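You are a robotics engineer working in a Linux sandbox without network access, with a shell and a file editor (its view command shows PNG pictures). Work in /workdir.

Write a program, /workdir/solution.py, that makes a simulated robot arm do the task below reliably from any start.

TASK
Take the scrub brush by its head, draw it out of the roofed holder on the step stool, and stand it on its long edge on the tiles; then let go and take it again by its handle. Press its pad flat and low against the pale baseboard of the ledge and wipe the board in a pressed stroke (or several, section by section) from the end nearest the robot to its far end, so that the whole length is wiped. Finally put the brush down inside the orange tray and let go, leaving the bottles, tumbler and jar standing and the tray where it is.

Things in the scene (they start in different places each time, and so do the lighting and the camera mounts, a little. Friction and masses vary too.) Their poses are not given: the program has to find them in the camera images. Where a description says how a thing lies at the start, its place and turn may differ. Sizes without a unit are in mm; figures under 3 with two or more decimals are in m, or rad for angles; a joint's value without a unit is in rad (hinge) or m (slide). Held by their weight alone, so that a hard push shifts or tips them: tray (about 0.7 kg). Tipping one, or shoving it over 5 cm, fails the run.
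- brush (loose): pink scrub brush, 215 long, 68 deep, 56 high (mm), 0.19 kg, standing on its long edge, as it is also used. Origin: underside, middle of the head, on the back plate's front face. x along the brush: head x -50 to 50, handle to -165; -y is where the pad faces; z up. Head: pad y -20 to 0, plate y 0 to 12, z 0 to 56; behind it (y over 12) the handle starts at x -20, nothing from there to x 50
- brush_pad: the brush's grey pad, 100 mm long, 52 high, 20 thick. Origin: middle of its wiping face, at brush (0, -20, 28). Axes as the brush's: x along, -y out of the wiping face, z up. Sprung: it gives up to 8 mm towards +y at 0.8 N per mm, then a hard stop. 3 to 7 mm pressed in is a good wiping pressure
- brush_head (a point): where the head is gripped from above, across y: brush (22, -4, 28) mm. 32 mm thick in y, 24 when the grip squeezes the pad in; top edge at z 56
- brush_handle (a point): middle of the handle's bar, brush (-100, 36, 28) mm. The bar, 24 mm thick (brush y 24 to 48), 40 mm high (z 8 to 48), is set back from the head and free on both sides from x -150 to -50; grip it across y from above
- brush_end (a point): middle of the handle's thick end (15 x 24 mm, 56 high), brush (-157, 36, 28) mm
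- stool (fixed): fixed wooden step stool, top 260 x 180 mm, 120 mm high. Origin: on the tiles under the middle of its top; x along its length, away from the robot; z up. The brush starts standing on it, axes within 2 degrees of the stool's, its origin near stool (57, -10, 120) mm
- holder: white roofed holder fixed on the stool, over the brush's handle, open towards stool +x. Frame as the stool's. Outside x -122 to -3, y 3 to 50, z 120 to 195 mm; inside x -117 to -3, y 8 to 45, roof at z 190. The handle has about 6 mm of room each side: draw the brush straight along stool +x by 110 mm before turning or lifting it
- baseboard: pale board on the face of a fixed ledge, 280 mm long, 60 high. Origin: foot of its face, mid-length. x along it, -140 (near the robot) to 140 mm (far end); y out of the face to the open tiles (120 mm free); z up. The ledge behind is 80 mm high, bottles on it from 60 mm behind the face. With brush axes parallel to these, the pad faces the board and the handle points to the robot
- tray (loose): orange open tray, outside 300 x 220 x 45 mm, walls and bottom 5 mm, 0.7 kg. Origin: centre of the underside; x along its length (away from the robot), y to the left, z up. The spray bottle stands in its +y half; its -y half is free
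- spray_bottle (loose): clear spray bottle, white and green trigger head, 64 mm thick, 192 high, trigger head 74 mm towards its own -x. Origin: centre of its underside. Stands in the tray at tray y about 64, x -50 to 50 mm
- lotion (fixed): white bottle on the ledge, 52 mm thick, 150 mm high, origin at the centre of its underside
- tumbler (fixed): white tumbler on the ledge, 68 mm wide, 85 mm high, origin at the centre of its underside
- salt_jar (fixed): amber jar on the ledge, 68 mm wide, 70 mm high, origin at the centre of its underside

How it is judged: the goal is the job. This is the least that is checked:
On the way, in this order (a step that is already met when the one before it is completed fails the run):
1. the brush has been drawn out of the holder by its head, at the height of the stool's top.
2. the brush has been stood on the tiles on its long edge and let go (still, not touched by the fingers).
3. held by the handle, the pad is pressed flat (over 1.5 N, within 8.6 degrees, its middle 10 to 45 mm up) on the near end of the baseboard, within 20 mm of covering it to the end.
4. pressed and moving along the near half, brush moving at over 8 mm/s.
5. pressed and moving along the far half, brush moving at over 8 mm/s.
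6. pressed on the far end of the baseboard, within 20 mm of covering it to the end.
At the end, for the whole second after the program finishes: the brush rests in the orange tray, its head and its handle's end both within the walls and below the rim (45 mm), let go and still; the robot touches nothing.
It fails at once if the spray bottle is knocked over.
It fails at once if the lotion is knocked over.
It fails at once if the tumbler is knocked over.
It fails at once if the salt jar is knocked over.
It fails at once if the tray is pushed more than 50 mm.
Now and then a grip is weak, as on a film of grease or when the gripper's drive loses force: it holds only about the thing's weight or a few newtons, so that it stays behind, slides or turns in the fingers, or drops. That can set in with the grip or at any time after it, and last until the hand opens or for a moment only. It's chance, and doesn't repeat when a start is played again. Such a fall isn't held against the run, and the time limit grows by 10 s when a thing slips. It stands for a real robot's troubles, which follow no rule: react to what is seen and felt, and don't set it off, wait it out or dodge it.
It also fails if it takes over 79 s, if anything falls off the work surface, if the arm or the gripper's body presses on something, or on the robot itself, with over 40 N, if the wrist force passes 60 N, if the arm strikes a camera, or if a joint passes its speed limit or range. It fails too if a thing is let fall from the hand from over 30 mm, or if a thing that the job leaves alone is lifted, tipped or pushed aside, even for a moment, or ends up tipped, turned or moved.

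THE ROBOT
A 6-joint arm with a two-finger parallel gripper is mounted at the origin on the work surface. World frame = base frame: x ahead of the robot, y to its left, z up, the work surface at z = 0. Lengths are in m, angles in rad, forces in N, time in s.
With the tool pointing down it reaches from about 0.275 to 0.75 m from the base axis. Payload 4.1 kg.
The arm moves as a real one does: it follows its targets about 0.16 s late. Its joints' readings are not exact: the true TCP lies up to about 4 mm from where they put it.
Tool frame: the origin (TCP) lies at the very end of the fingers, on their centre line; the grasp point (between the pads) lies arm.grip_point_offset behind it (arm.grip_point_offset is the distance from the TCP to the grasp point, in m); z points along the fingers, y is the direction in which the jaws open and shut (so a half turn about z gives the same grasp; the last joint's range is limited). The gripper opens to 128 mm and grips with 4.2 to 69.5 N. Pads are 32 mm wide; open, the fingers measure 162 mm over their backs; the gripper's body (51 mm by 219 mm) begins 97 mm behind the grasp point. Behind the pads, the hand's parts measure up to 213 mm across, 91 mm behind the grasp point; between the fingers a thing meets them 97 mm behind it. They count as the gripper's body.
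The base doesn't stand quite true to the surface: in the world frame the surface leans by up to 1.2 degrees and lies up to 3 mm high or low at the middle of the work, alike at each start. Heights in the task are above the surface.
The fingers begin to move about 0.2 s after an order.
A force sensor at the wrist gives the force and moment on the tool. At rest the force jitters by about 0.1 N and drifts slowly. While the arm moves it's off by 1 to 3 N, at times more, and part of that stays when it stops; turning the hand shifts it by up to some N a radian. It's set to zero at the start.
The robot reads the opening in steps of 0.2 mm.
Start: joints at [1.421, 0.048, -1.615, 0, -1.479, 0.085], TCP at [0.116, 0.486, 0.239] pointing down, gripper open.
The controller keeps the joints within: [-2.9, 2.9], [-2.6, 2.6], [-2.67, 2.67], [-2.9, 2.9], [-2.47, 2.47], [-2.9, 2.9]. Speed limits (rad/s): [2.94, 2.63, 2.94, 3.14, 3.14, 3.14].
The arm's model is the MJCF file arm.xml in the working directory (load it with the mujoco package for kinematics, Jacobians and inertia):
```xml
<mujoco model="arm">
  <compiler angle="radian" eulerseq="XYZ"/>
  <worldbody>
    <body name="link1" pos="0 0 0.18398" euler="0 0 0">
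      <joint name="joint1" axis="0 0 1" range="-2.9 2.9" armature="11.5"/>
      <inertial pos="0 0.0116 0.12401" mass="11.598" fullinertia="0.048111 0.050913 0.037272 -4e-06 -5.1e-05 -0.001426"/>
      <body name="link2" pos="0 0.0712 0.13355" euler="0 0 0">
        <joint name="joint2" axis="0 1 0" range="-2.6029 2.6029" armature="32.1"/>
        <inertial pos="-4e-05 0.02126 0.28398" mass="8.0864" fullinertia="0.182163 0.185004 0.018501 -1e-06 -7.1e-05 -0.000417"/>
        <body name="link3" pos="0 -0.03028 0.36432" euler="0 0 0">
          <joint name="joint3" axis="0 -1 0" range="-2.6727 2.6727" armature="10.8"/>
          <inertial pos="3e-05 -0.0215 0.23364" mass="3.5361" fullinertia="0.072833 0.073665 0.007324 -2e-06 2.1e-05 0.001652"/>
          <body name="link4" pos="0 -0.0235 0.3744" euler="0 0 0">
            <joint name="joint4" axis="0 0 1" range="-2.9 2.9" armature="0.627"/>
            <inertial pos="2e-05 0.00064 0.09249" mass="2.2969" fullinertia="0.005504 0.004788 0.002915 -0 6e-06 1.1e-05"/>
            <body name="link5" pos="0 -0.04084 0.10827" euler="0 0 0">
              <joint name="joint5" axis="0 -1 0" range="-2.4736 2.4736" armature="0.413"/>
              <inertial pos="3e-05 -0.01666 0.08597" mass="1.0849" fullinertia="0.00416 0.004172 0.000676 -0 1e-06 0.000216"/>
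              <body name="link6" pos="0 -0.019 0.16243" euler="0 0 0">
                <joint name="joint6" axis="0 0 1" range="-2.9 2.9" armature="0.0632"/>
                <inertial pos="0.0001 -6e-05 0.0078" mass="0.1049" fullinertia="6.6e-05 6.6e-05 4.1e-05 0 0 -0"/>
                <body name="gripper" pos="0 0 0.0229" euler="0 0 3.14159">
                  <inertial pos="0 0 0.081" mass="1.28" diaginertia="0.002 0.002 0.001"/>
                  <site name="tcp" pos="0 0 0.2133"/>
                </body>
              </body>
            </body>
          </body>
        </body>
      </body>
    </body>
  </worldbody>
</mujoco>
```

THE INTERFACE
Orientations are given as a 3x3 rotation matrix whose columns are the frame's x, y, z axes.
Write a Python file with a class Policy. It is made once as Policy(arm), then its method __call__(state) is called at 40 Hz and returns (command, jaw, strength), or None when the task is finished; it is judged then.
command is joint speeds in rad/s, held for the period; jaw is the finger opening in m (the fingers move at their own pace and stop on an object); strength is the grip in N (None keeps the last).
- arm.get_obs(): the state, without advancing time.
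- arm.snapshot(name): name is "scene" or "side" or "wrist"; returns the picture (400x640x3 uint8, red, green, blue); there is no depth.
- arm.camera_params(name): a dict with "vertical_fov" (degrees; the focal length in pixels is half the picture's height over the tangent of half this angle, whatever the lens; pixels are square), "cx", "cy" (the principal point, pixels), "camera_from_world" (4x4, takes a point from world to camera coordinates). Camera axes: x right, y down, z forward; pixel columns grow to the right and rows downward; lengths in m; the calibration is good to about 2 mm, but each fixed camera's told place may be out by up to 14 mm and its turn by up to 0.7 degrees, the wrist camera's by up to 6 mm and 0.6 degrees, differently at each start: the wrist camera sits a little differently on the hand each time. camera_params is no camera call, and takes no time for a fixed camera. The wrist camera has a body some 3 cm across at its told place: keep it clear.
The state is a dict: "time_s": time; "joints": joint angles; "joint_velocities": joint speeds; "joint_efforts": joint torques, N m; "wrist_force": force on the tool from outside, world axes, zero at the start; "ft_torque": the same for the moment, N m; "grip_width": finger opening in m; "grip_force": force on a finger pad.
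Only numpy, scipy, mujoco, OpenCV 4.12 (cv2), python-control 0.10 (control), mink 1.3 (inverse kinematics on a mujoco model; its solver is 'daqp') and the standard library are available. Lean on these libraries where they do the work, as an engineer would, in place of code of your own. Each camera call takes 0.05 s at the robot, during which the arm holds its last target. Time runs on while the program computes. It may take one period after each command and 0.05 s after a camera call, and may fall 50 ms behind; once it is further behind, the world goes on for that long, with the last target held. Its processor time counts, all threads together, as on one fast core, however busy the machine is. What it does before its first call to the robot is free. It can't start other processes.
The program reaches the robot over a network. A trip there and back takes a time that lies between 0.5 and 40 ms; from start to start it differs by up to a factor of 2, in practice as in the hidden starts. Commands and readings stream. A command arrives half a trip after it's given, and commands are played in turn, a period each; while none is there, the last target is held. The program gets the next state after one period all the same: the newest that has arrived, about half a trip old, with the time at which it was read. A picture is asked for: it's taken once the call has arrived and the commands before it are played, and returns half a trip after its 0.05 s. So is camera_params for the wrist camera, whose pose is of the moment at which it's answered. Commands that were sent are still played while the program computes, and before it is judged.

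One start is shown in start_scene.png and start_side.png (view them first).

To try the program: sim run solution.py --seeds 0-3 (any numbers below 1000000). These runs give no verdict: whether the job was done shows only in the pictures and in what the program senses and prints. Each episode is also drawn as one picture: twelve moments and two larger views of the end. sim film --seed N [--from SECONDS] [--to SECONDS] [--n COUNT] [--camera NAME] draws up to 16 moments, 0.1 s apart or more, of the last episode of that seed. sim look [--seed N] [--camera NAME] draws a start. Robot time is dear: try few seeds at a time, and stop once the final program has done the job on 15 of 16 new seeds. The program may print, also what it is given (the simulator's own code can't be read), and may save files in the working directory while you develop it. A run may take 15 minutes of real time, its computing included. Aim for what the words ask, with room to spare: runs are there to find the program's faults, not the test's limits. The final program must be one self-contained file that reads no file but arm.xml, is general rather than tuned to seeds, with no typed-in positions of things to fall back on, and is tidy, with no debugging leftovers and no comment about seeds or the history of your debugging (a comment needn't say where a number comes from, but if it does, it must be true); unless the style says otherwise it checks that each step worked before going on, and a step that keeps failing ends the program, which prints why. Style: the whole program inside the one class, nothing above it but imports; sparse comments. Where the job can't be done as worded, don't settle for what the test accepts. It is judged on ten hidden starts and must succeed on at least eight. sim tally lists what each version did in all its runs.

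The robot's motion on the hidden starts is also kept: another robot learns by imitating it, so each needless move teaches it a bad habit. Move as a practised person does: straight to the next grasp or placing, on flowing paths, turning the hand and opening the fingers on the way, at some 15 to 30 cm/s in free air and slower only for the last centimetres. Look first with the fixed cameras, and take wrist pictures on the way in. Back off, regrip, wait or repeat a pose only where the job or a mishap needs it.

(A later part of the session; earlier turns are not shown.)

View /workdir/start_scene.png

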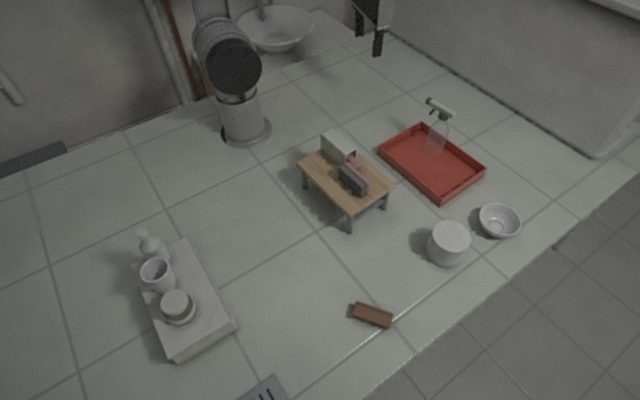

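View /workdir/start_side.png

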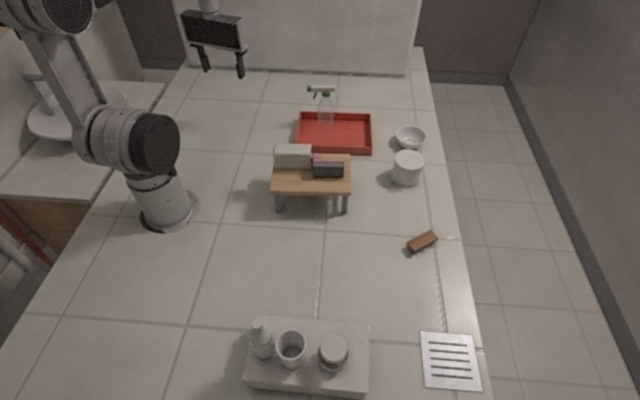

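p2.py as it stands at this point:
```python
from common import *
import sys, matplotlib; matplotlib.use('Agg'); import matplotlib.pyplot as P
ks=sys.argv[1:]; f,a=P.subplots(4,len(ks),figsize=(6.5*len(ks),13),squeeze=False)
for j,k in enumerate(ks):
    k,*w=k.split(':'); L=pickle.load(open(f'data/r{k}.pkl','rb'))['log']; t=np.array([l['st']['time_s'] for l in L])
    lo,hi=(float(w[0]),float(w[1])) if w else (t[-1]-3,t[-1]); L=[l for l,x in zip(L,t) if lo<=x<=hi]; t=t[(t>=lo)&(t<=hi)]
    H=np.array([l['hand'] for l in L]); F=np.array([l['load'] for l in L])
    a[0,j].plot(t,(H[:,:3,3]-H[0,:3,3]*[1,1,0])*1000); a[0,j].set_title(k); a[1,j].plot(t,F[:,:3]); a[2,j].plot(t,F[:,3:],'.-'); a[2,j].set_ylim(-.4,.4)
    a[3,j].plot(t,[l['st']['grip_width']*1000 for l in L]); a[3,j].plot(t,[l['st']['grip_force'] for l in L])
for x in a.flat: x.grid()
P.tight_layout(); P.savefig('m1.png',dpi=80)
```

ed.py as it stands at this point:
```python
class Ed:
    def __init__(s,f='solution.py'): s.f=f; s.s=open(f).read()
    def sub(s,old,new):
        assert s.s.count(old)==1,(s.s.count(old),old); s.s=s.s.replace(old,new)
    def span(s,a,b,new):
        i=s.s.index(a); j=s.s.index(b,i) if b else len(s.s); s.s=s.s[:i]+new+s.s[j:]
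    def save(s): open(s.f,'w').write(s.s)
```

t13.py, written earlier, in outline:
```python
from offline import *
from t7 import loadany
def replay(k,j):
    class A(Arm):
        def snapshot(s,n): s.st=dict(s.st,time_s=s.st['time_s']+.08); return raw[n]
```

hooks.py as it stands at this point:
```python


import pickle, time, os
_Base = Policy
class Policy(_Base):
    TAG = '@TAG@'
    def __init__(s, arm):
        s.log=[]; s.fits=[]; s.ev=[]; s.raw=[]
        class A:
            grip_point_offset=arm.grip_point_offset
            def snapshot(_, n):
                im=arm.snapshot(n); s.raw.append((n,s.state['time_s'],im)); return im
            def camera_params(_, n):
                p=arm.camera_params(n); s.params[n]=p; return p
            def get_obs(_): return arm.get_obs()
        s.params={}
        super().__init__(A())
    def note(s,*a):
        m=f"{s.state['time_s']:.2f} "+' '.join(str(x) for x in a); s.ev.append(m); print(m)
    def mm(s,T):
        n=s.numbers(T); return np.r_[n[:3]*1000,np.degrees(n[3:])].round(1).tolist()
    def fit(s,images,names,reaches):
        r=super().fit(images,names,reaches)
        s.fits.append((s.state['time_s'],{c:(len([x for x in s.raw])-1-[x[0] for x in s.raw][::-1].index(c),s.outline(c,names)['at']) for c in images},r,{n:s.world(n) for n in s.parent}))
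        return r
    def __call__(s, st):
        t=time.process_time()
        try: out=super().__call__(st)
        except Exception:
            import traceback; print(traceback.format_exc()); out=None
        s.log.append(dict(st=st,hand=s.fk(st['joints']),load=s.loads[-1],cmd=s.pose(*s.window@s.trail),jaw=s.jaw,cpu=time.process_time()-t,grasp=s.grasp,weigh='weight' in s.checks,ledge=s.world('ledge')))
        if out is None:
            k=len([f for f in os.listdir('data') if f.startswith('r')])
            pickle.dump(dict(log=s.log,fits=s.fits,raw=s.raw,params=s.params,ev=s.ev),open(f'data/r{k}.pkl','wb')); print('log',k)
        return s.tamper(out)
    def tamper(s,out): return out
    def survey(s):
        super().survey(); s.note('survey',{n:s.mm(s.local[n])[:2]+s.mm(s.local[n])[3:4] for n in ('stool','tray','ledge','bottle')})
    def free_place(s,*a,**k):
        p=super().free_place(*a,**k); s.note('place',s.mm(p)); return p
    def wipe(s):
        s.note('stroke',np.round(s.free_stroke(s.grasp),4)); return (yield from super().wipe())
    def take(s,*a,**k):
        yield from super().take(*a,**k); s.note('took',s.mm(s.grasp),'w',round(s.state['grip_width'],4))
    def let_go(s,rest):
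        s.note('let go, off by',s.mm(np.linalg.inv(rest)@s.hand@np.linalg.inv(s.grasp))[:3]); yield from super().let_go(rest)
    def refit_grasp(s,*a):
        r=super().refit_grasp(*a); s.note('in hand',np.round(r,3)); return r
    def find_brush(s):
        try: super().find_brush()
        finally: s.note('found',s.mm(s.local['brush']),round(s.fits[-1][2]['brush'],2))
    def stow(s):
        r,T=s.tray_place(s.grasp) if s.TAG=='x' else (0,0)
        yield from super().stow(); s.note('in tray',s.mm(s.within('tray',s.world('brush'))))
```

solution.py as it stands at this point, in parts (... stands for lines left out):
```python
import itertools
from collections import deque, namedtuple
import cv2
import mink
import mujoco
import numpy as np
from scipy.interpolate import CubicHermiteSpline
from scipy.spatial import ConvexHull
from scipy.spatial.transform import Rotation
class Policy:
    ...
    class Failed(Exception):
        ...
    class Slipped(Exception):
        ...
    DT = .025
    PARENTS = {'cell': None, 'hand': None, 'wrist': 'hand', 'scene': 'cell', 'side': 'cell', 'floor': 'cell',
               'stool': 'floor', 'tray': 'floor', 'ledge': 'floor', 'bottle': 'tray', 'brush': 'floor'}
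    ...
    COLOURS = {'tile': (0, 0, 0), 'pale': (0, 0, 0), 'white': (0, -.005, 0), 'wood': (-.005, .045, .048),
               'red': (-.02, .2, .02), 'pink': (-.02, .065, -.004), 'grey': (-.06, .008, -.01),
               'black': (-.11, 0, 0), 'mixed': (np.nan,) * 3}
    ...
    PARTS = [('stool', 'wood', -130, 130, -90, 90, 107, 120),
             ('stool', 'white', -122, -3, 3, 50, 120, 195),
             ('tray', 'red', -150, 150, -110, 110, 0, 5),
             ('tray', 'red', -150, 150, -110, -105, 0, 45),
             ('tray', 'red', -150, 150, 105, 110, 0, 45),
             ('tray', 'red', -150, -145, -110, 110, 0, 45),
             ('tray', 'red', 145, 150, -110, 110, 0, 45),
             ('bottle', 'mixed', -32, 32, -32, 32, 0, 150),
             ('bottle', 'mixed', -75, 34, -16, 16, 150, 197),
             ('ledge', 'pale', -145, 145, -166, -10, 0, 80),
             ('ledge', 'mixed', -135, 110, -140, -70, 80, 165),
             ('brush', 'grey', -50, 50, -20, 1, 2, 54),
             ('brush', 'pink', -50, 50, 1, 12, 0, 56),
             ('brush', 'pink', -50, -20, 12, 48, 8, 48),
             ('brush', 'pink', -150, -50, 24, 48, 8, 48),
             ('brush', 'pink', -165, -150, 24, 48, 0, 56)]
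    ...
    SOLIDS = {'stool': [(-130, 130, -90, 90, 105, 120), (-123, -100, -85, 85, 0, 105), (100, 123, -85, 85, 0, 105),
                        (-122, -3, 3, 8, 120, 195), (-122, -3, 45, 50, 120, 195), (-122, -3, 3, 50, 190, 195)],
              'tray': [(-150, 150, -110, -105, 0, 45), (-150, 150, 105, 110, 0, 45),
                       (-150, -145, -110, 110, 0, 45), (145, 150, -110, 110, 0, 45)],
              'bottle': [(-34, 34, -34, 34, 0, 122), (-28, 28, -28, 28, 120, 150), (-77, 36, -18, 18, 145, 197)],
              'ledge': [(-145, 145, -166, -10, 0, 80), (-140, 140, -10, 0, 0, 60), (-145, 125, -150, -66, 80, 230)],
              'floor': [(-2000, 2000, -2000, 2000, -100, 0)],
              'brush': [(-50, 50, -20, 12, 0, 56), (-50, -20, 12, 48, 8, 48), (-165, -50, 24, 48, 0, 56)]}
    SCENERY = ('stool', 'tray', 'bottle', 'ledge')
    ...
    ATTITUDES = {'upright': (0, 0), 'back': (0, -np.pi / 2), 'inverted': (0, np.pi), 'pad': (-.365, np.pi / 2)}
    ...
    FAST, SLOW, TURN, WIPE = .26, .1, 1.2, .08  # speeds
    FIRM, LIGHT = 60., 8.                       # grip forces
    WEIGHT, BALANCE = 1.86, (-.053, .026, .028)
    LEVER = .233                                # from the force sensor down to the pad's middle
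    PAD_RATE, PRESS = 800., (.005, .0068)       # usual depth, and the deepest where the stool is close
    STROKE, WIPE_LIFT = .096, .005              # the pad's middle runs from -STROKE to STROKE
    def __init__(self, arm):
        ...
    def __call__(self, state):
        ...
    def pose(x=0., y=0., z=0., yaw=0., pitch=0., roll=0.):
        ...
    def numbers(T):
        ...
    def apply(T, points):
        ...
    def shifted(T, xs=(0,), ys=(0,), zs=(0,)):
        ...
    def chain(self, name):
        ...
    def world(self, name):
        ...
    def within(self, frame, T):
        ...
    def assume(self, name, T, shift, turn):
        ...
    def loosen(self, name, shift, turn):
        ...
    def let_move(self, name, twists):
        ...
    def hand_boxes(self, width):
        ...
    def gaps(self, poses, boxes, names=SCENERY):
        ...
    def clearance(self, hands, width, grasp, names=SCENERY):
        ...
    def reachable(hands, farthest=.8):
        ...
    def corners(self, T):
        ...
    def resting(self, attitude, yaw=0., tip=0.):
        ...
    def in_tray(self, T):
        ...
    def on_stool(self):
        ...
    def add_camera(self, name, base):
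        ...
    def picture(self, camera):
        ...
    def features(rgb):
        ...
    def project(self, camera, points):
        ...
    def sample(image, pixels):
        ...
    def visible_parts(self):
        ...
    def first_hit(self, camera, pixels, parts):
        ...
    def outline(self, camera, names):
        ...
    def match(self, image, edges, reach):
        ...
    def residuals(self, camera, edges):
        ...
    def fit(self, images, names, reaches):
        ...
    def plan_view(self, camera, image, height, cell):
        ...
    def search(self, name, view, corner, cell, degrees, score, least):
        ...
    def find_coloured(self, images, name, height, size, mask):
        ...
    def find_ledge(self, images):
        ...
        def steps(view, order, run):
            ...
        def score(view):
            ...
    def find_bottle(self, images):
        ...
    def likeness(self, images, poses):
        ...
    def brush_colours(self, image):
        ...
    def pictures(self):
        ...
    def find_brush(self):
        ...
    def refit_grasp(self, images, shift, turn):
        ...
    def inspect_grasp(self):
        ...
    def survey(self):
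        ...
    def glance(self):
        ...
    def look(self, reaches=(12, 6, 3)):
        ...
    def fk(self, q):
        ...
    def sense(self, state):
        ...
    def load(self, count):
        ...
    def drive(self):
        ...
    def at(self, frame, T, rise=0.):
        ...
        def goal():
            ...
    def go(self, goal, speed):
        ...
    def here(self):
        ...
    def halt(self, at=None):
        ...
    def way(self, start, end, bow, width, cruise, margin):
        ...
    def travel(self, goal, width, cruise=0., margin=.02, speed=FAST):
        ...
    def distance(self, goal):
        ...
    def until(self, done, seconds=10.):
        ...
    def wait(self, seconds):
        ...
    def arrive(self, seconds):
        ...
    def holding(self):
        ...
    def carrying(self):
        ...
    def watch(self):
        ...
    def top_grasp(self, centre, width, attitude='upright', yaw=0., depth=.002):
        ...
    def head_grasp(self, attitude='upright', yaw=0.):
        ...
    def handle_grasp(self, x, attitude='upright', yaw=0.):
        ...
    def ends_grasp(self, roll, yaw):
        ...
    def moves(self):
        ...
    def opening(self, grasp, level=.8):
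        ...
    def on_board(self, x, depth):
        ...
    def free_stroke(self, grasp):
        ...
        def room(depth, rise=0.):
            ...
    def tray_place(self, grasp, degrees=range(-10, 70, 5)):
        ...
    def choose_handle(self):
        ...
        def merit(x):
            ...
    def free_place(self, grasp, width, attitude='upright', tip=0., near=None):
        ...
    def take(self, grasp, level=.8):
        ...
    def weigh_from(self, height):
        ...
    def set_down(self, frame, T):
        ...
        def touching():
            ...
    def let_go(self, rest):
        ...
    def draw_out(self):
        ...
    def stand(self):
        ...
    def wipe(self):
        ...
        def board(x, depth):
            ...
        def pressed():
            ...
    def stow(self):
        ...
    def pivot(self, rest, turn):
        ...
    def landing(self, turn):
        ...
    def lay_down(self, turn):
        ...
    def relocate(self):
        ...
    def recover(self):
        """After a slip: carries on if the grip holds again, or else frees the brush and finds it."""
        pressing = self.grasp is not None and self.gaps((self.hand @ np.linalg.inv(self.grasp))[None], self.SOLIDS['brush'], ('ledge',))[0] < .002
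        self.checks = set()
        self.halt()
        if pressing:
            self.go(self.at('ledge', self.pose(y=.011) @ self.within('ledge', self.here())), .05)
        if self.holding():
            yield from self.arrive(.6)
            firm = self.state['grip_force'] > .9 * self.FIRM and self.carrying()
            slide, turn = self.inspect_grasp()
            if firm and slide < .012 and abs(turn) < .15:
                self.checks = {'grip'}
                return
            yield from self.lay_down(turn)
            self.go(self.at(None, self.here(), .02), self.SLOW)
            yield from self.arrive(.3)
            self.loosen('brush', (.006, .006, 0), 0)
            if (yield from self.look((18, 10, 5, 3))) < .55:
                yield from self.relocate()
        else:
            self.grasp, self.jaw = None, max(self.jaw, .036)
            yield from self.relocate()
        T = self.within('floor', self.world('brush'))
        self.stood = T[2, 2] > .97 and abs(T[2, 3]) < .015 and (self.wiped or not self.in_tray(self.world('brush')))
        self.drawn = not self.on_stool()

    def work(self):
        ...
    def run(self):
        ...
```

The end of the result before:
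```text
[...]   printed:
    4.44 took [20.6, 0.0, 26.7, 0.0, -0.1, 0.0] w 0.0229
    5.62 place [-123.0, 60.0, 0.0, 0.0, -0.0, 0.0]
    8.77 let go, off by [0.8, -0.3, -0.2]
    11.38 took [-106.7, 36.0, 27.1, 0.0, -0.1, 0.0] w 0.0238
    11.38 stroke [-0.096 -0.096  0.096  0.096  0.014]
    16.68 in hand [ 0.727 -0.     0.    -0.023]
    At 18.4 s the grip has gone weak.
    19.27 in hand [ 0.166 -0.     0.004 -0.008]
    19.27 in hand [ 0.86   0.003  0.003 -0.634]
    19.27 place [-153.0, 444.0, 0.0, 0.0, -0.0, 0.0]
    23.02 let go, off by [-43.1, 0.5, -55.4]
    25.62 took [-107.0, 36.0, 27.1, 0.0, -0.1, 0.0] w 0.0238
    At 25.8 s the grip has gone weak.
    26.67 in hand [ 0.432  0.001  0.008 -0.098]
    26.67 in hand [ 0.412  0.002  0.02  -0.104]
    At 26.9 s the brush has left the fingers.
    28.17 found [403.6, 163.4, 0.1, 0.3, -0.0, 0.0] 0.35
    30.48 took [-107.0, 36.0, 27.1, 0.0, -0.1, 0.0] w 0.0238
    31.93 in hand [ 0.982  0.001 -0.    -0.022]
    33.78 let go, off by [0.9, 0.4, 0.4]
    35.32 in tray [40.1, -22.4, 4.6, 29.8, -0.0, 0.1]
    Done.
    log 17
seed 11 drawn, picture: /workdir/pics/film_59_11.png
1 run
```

```bash
cd /workdir; python p2.py 16:11.2:13 17:25.3:27.5 17:18:23.3; sim film --seed 11 --from 25.5 --to 27.1 --n 16 --camera wrist
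```

View /workdir/m1.png

View /workdir/pics/part_2_11.png

```text
picture: /workdir/pics/part_2_11.png
```

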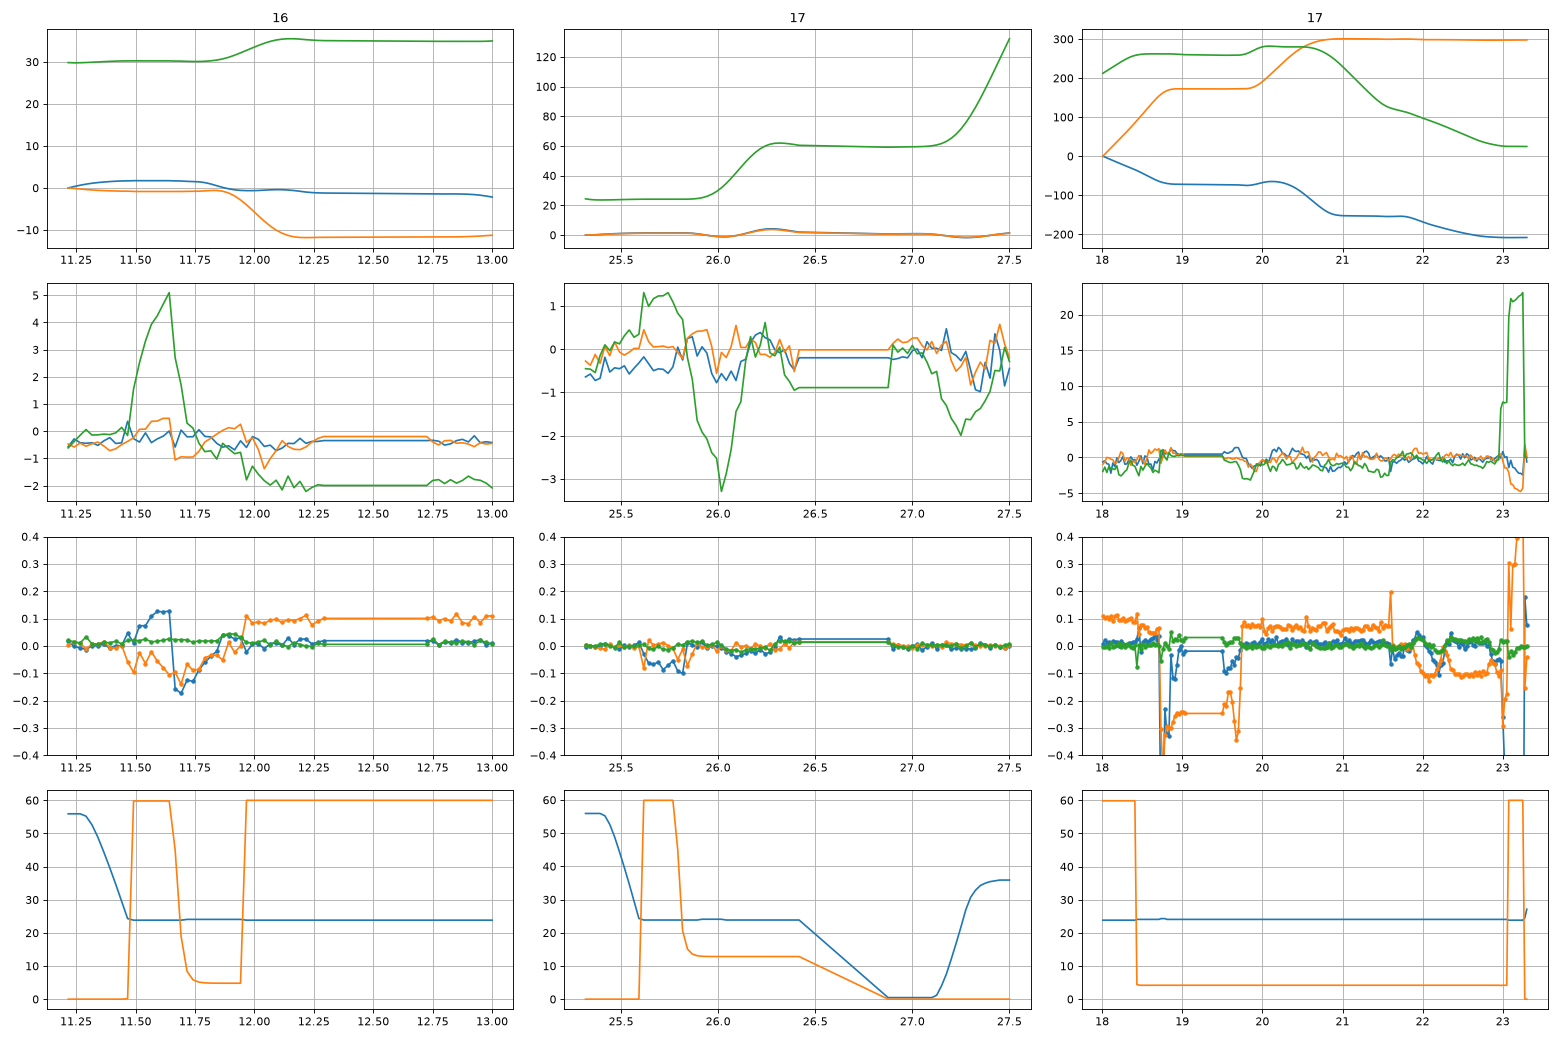

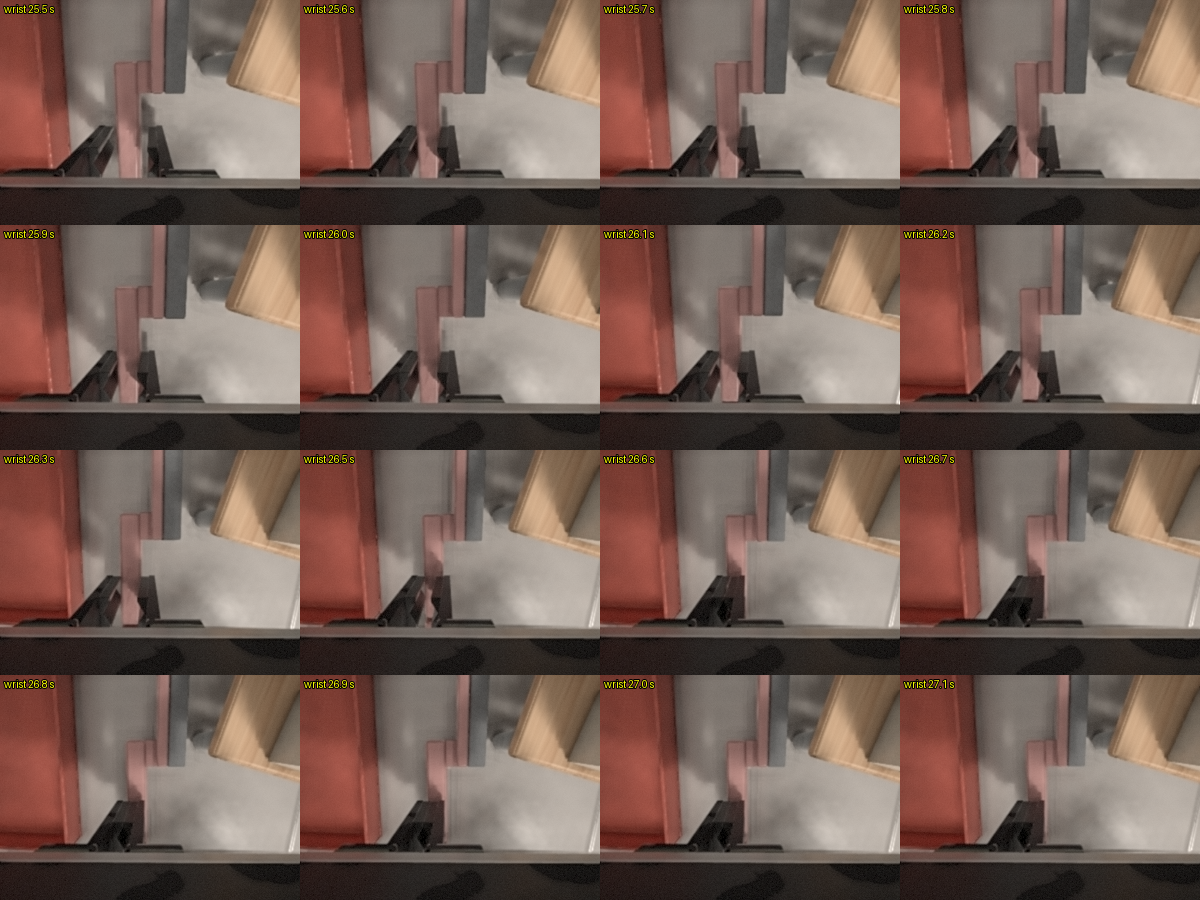

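```bash
cd /workdir; python - <<'E'
from ed import Ed
e=Ed()
e.sub("""        self.checks = set()
        self.halt()
""","""        self.checks = set()
        self.halt(self.pose(*self.window @ self.trail) if np.linalg.norm(self.velocity) < .1 else None)
""")
e.save()
e=Ed('hooks.py')
e.sub("round(s.fits[-1][2]['brush'],2)","[round(f[2]['brush'],2) for f in s.fits[-8:]]")
e.save()
E
cat > top.sh <<'E'
#!/bin/bash
# usage: top.sh seed tip [invert]
cat solution.py hooks.py > dev.py
cat >> dev.py <<EOF
    first=True; inv=${3:-0}
    def stand(s):
        if s.first:
            s.first=False
            pl=s.free_place(s.grasp,.024,'upright',$2)
            s.travel(s.at('ledge',pl@s.grasp,.065),.024); s.checks=set()
            yield from s.arrive(.6)
            s.jaw=.09; s.grasp=None; s.parent['brush']='floor'
            yield from s.wait(.6)
            raise s.Slipped('TEST drop')
        yield from super().stand()
    def moves(s):
        if s.inv and s.world('brush')[2,1]<-.9:
            s.inv=0
            for y in (0,np.pi): yield s.ends_grasp(3*np.pi/4,y),'inverted',0,.55
        yield from super().moves()
EOF
sim run dev.py --seeds $1 | grep -v survey | sed 's/np.float64//g'
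E
chmod +x top.sh; ./top.sh 15 1.15; ./top.sh 17 -1.15 1
```

```text
seed 15: ran (13.11 s, 0.99 s of it while the program computed)
  peaks (forces smoothed over 0.04 s; joint_speed as a share of its limit): {'wrist_N': 3.54, 'joint_speed': 0.49}
  printed:
    4.06 took [20.4, 0.0, 26.7, 0.0, -0.1, 0.0] w 0.0231
    5.23 place [-258.0, -22.6, 18.3, 0.0, -0.0, 65.9]
    At 9.3 s TEST drop.
    11.17 found [258.1, -210.7, 48.0, 25.2, -0.0, -90.0] [(0.38), (0.37), (0.96), (0.97), (0.41), (0.56), (0.28), (0.3)]
    Stopped: the brush lies where the hand cannot take it.
    log 18
seed 15 drawn, picture: /workdir/pics/film_60_15.png
1 run
seed 17: ran (33.22 s, 1.15 s of it while the program computed)
  peaks (forces smoothed over 0.04 s; joint_speed as a share of its limit): {'wrist_N': 12.26, 'joint_speed': 0.57}
  printed:
    4.70 took [20.6, 0.0, 26.6, 0.0, -0.1, 0.0] w 0.0231
    5.88 place [-273.0, 202.3, 43.8, 0.0, -0.0, -65.9]
    At 9.4 s TEST drop.
    11.19 found [299.8, -75.0, 0.0, 15.7, -0.0, -0.0] [(0.89), (0.88), (0.38), (0.34), (0.23), (0.29), (0.41), (0.46)]
    13.50 took [21.2, 0.0, 27.2, 0.0, -0.2, 0.0] w 0.0231
    13.50 place [-108.0, 60.0, 0.0, 0.0, -0.0, 0.0]
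    16.90 let go, off by [0.9, -0.3, -0.8]
    19.75 took [-106.7, 36.0, 27.4, 0.0, -0.2, 0.0] w 0.0238
    19.75 stroke [-0.096  -0.096   0.096   0.096   0.0141]
    25.63 in hand [ 0.685  0.     0.    -0.019]
    28.68 in hand [ 0.774 -0.001  0.001  0.019]
    30.35 let go, off by [0.9, 0.2, 1.4]
    31.86 in tray [50.2, -36.2, 5.1, 20.0, 0.0, 0.1]
    Done.
    log 19
seed 17 drawn, picture: /workdir/pics/film_61_17.png
1 run
```

View /workdir/pics/film_60_15.png

```bash
cd /workdir; cat > t14.py <<'E'
from t13 import *
p,raw=replay(18,-1); p.grasp=None; p.parent['brush']='floor'; p.find_brush(); print(mm(p,p.local['brush']))
for g,att,tip,level in p.moves():
    lane=p.world('brush')@g.pose@p.shifted(np.eye(4),zs=(0,.025,.05))
    if lane[0,2,2]>level:
        w=lane[0,:3,3]+.4*lane[0,:3,2]; print(att,tip,g.width,mm(p,lane[0]),p.reachable(lane,.83),np.hypot(*w[:2]).round(3),(w[:2]/np.hypot(*w[:2])@lane[0,:2,:3]).round(2),p.clearance(lane,min(.127,g.width+.022),None,p.SCENERY+('floor',)).round(3))
E
python t14.py
```

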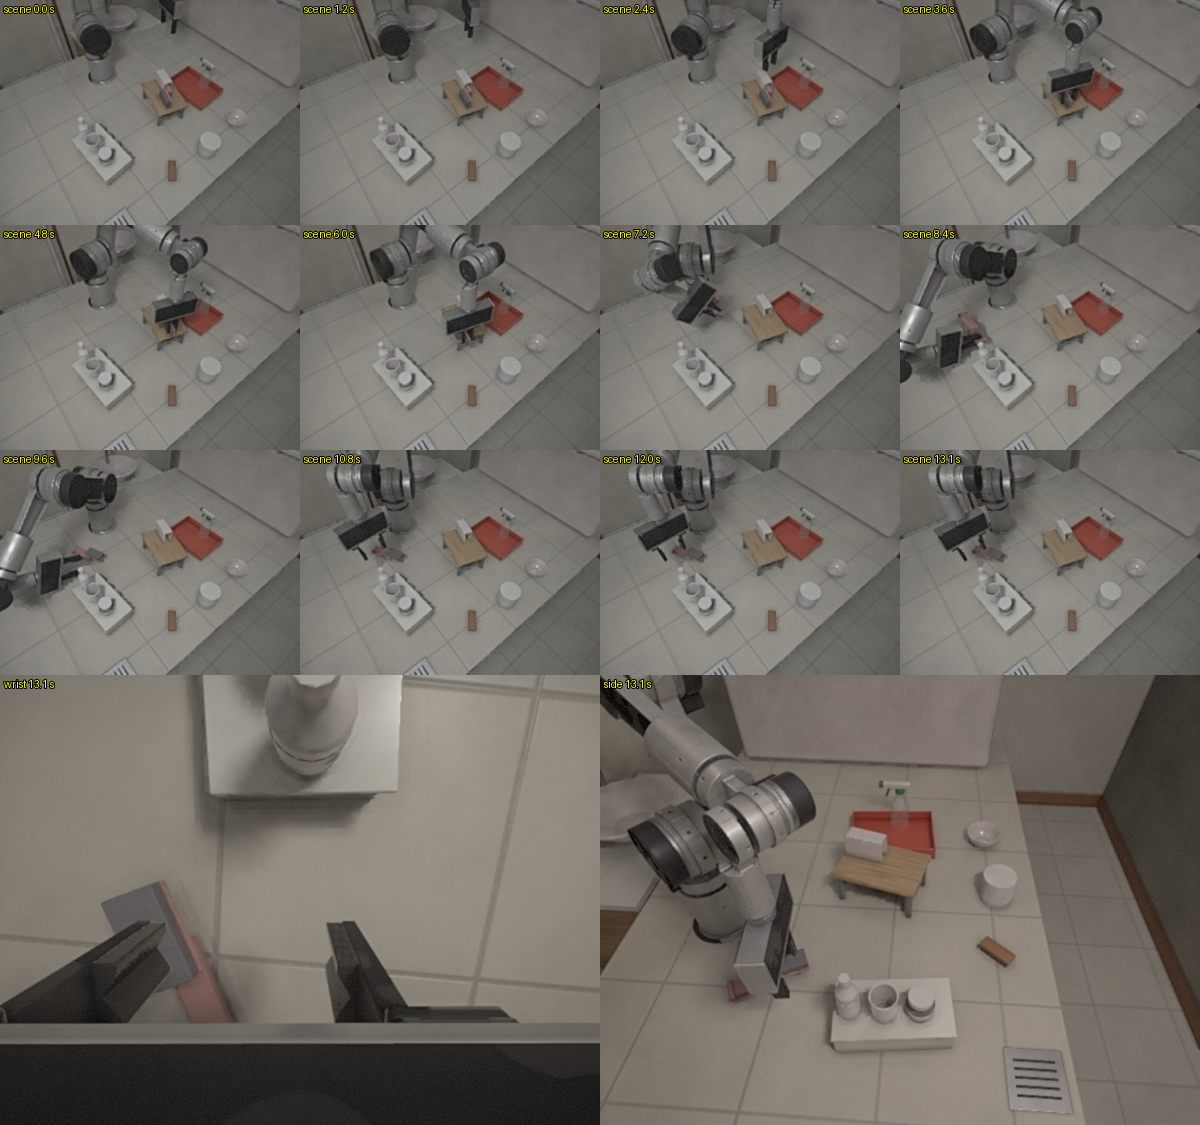

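```text
[ 258. -205.   48.   26.   -0.  -90.]
upright 0 0.1 [ 247. -181.   59.  117.   45.    2.] [False False False] 0.15 [ 0.06 -0.99  0.08] [0.011 0.011 0.015]
upright 0 0.1 [ 247. -181.   59.  -63.  -45.   -2.] [False False False] 0.15 [-0.06  0.99  0.08] [0.011 0.011 0.015]
back 0 0.1 [ 244. -176.   59.  114.  -45.    2.] [ True  True  True] 0.565 [-0.68 -0.26  0.68] [-0.023 -0.03  -0.033]
back 0 0.1 [ 244. -176.   59.  -66.   45.   -2.] [ True  True  True] 0.565 [0.68 0.26 0.68] [-0.023 -0.03  -0.033]
back 0 0.04 [ 146. -227.   18.   26.    1.   -0.] [False False False] 0.268 [ 0.15 -0.99 -0.  ] [0.003 0.007 0.032]
back 0 0.04 [ 146. -227.   18. -154.   -1.    0.] [False False False] 0.268 [-0.15  0.99 -0.  ] [0.003 0.007 0.032]
back 0 0.04 [ 173. -214.   17.   26.    1.   -0.] [False False False] 0.274 [ 0.26 -0.97 -0.  ] [0.003 0.007 0.014]
back 0 0.04 [ 173. -214.   17. -154.   -1.    0.] [False False False] 0.274 [-0.26  0.97 -0.  ] [0.003 0.007 0.014]
back 0 0.04 [ 128. -235.   18.   26.    1.   -0.] [False False False] 0.266 [ 0.08 -1.   -0.  ] [0.003 0.007 0.032]
back 0 0.04 [ 128. -235.   18. -154.   -1.    0.] [False False False] 0.266 [-0.08  1.   -0.  ] [0.003 0.007 0.032]
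```

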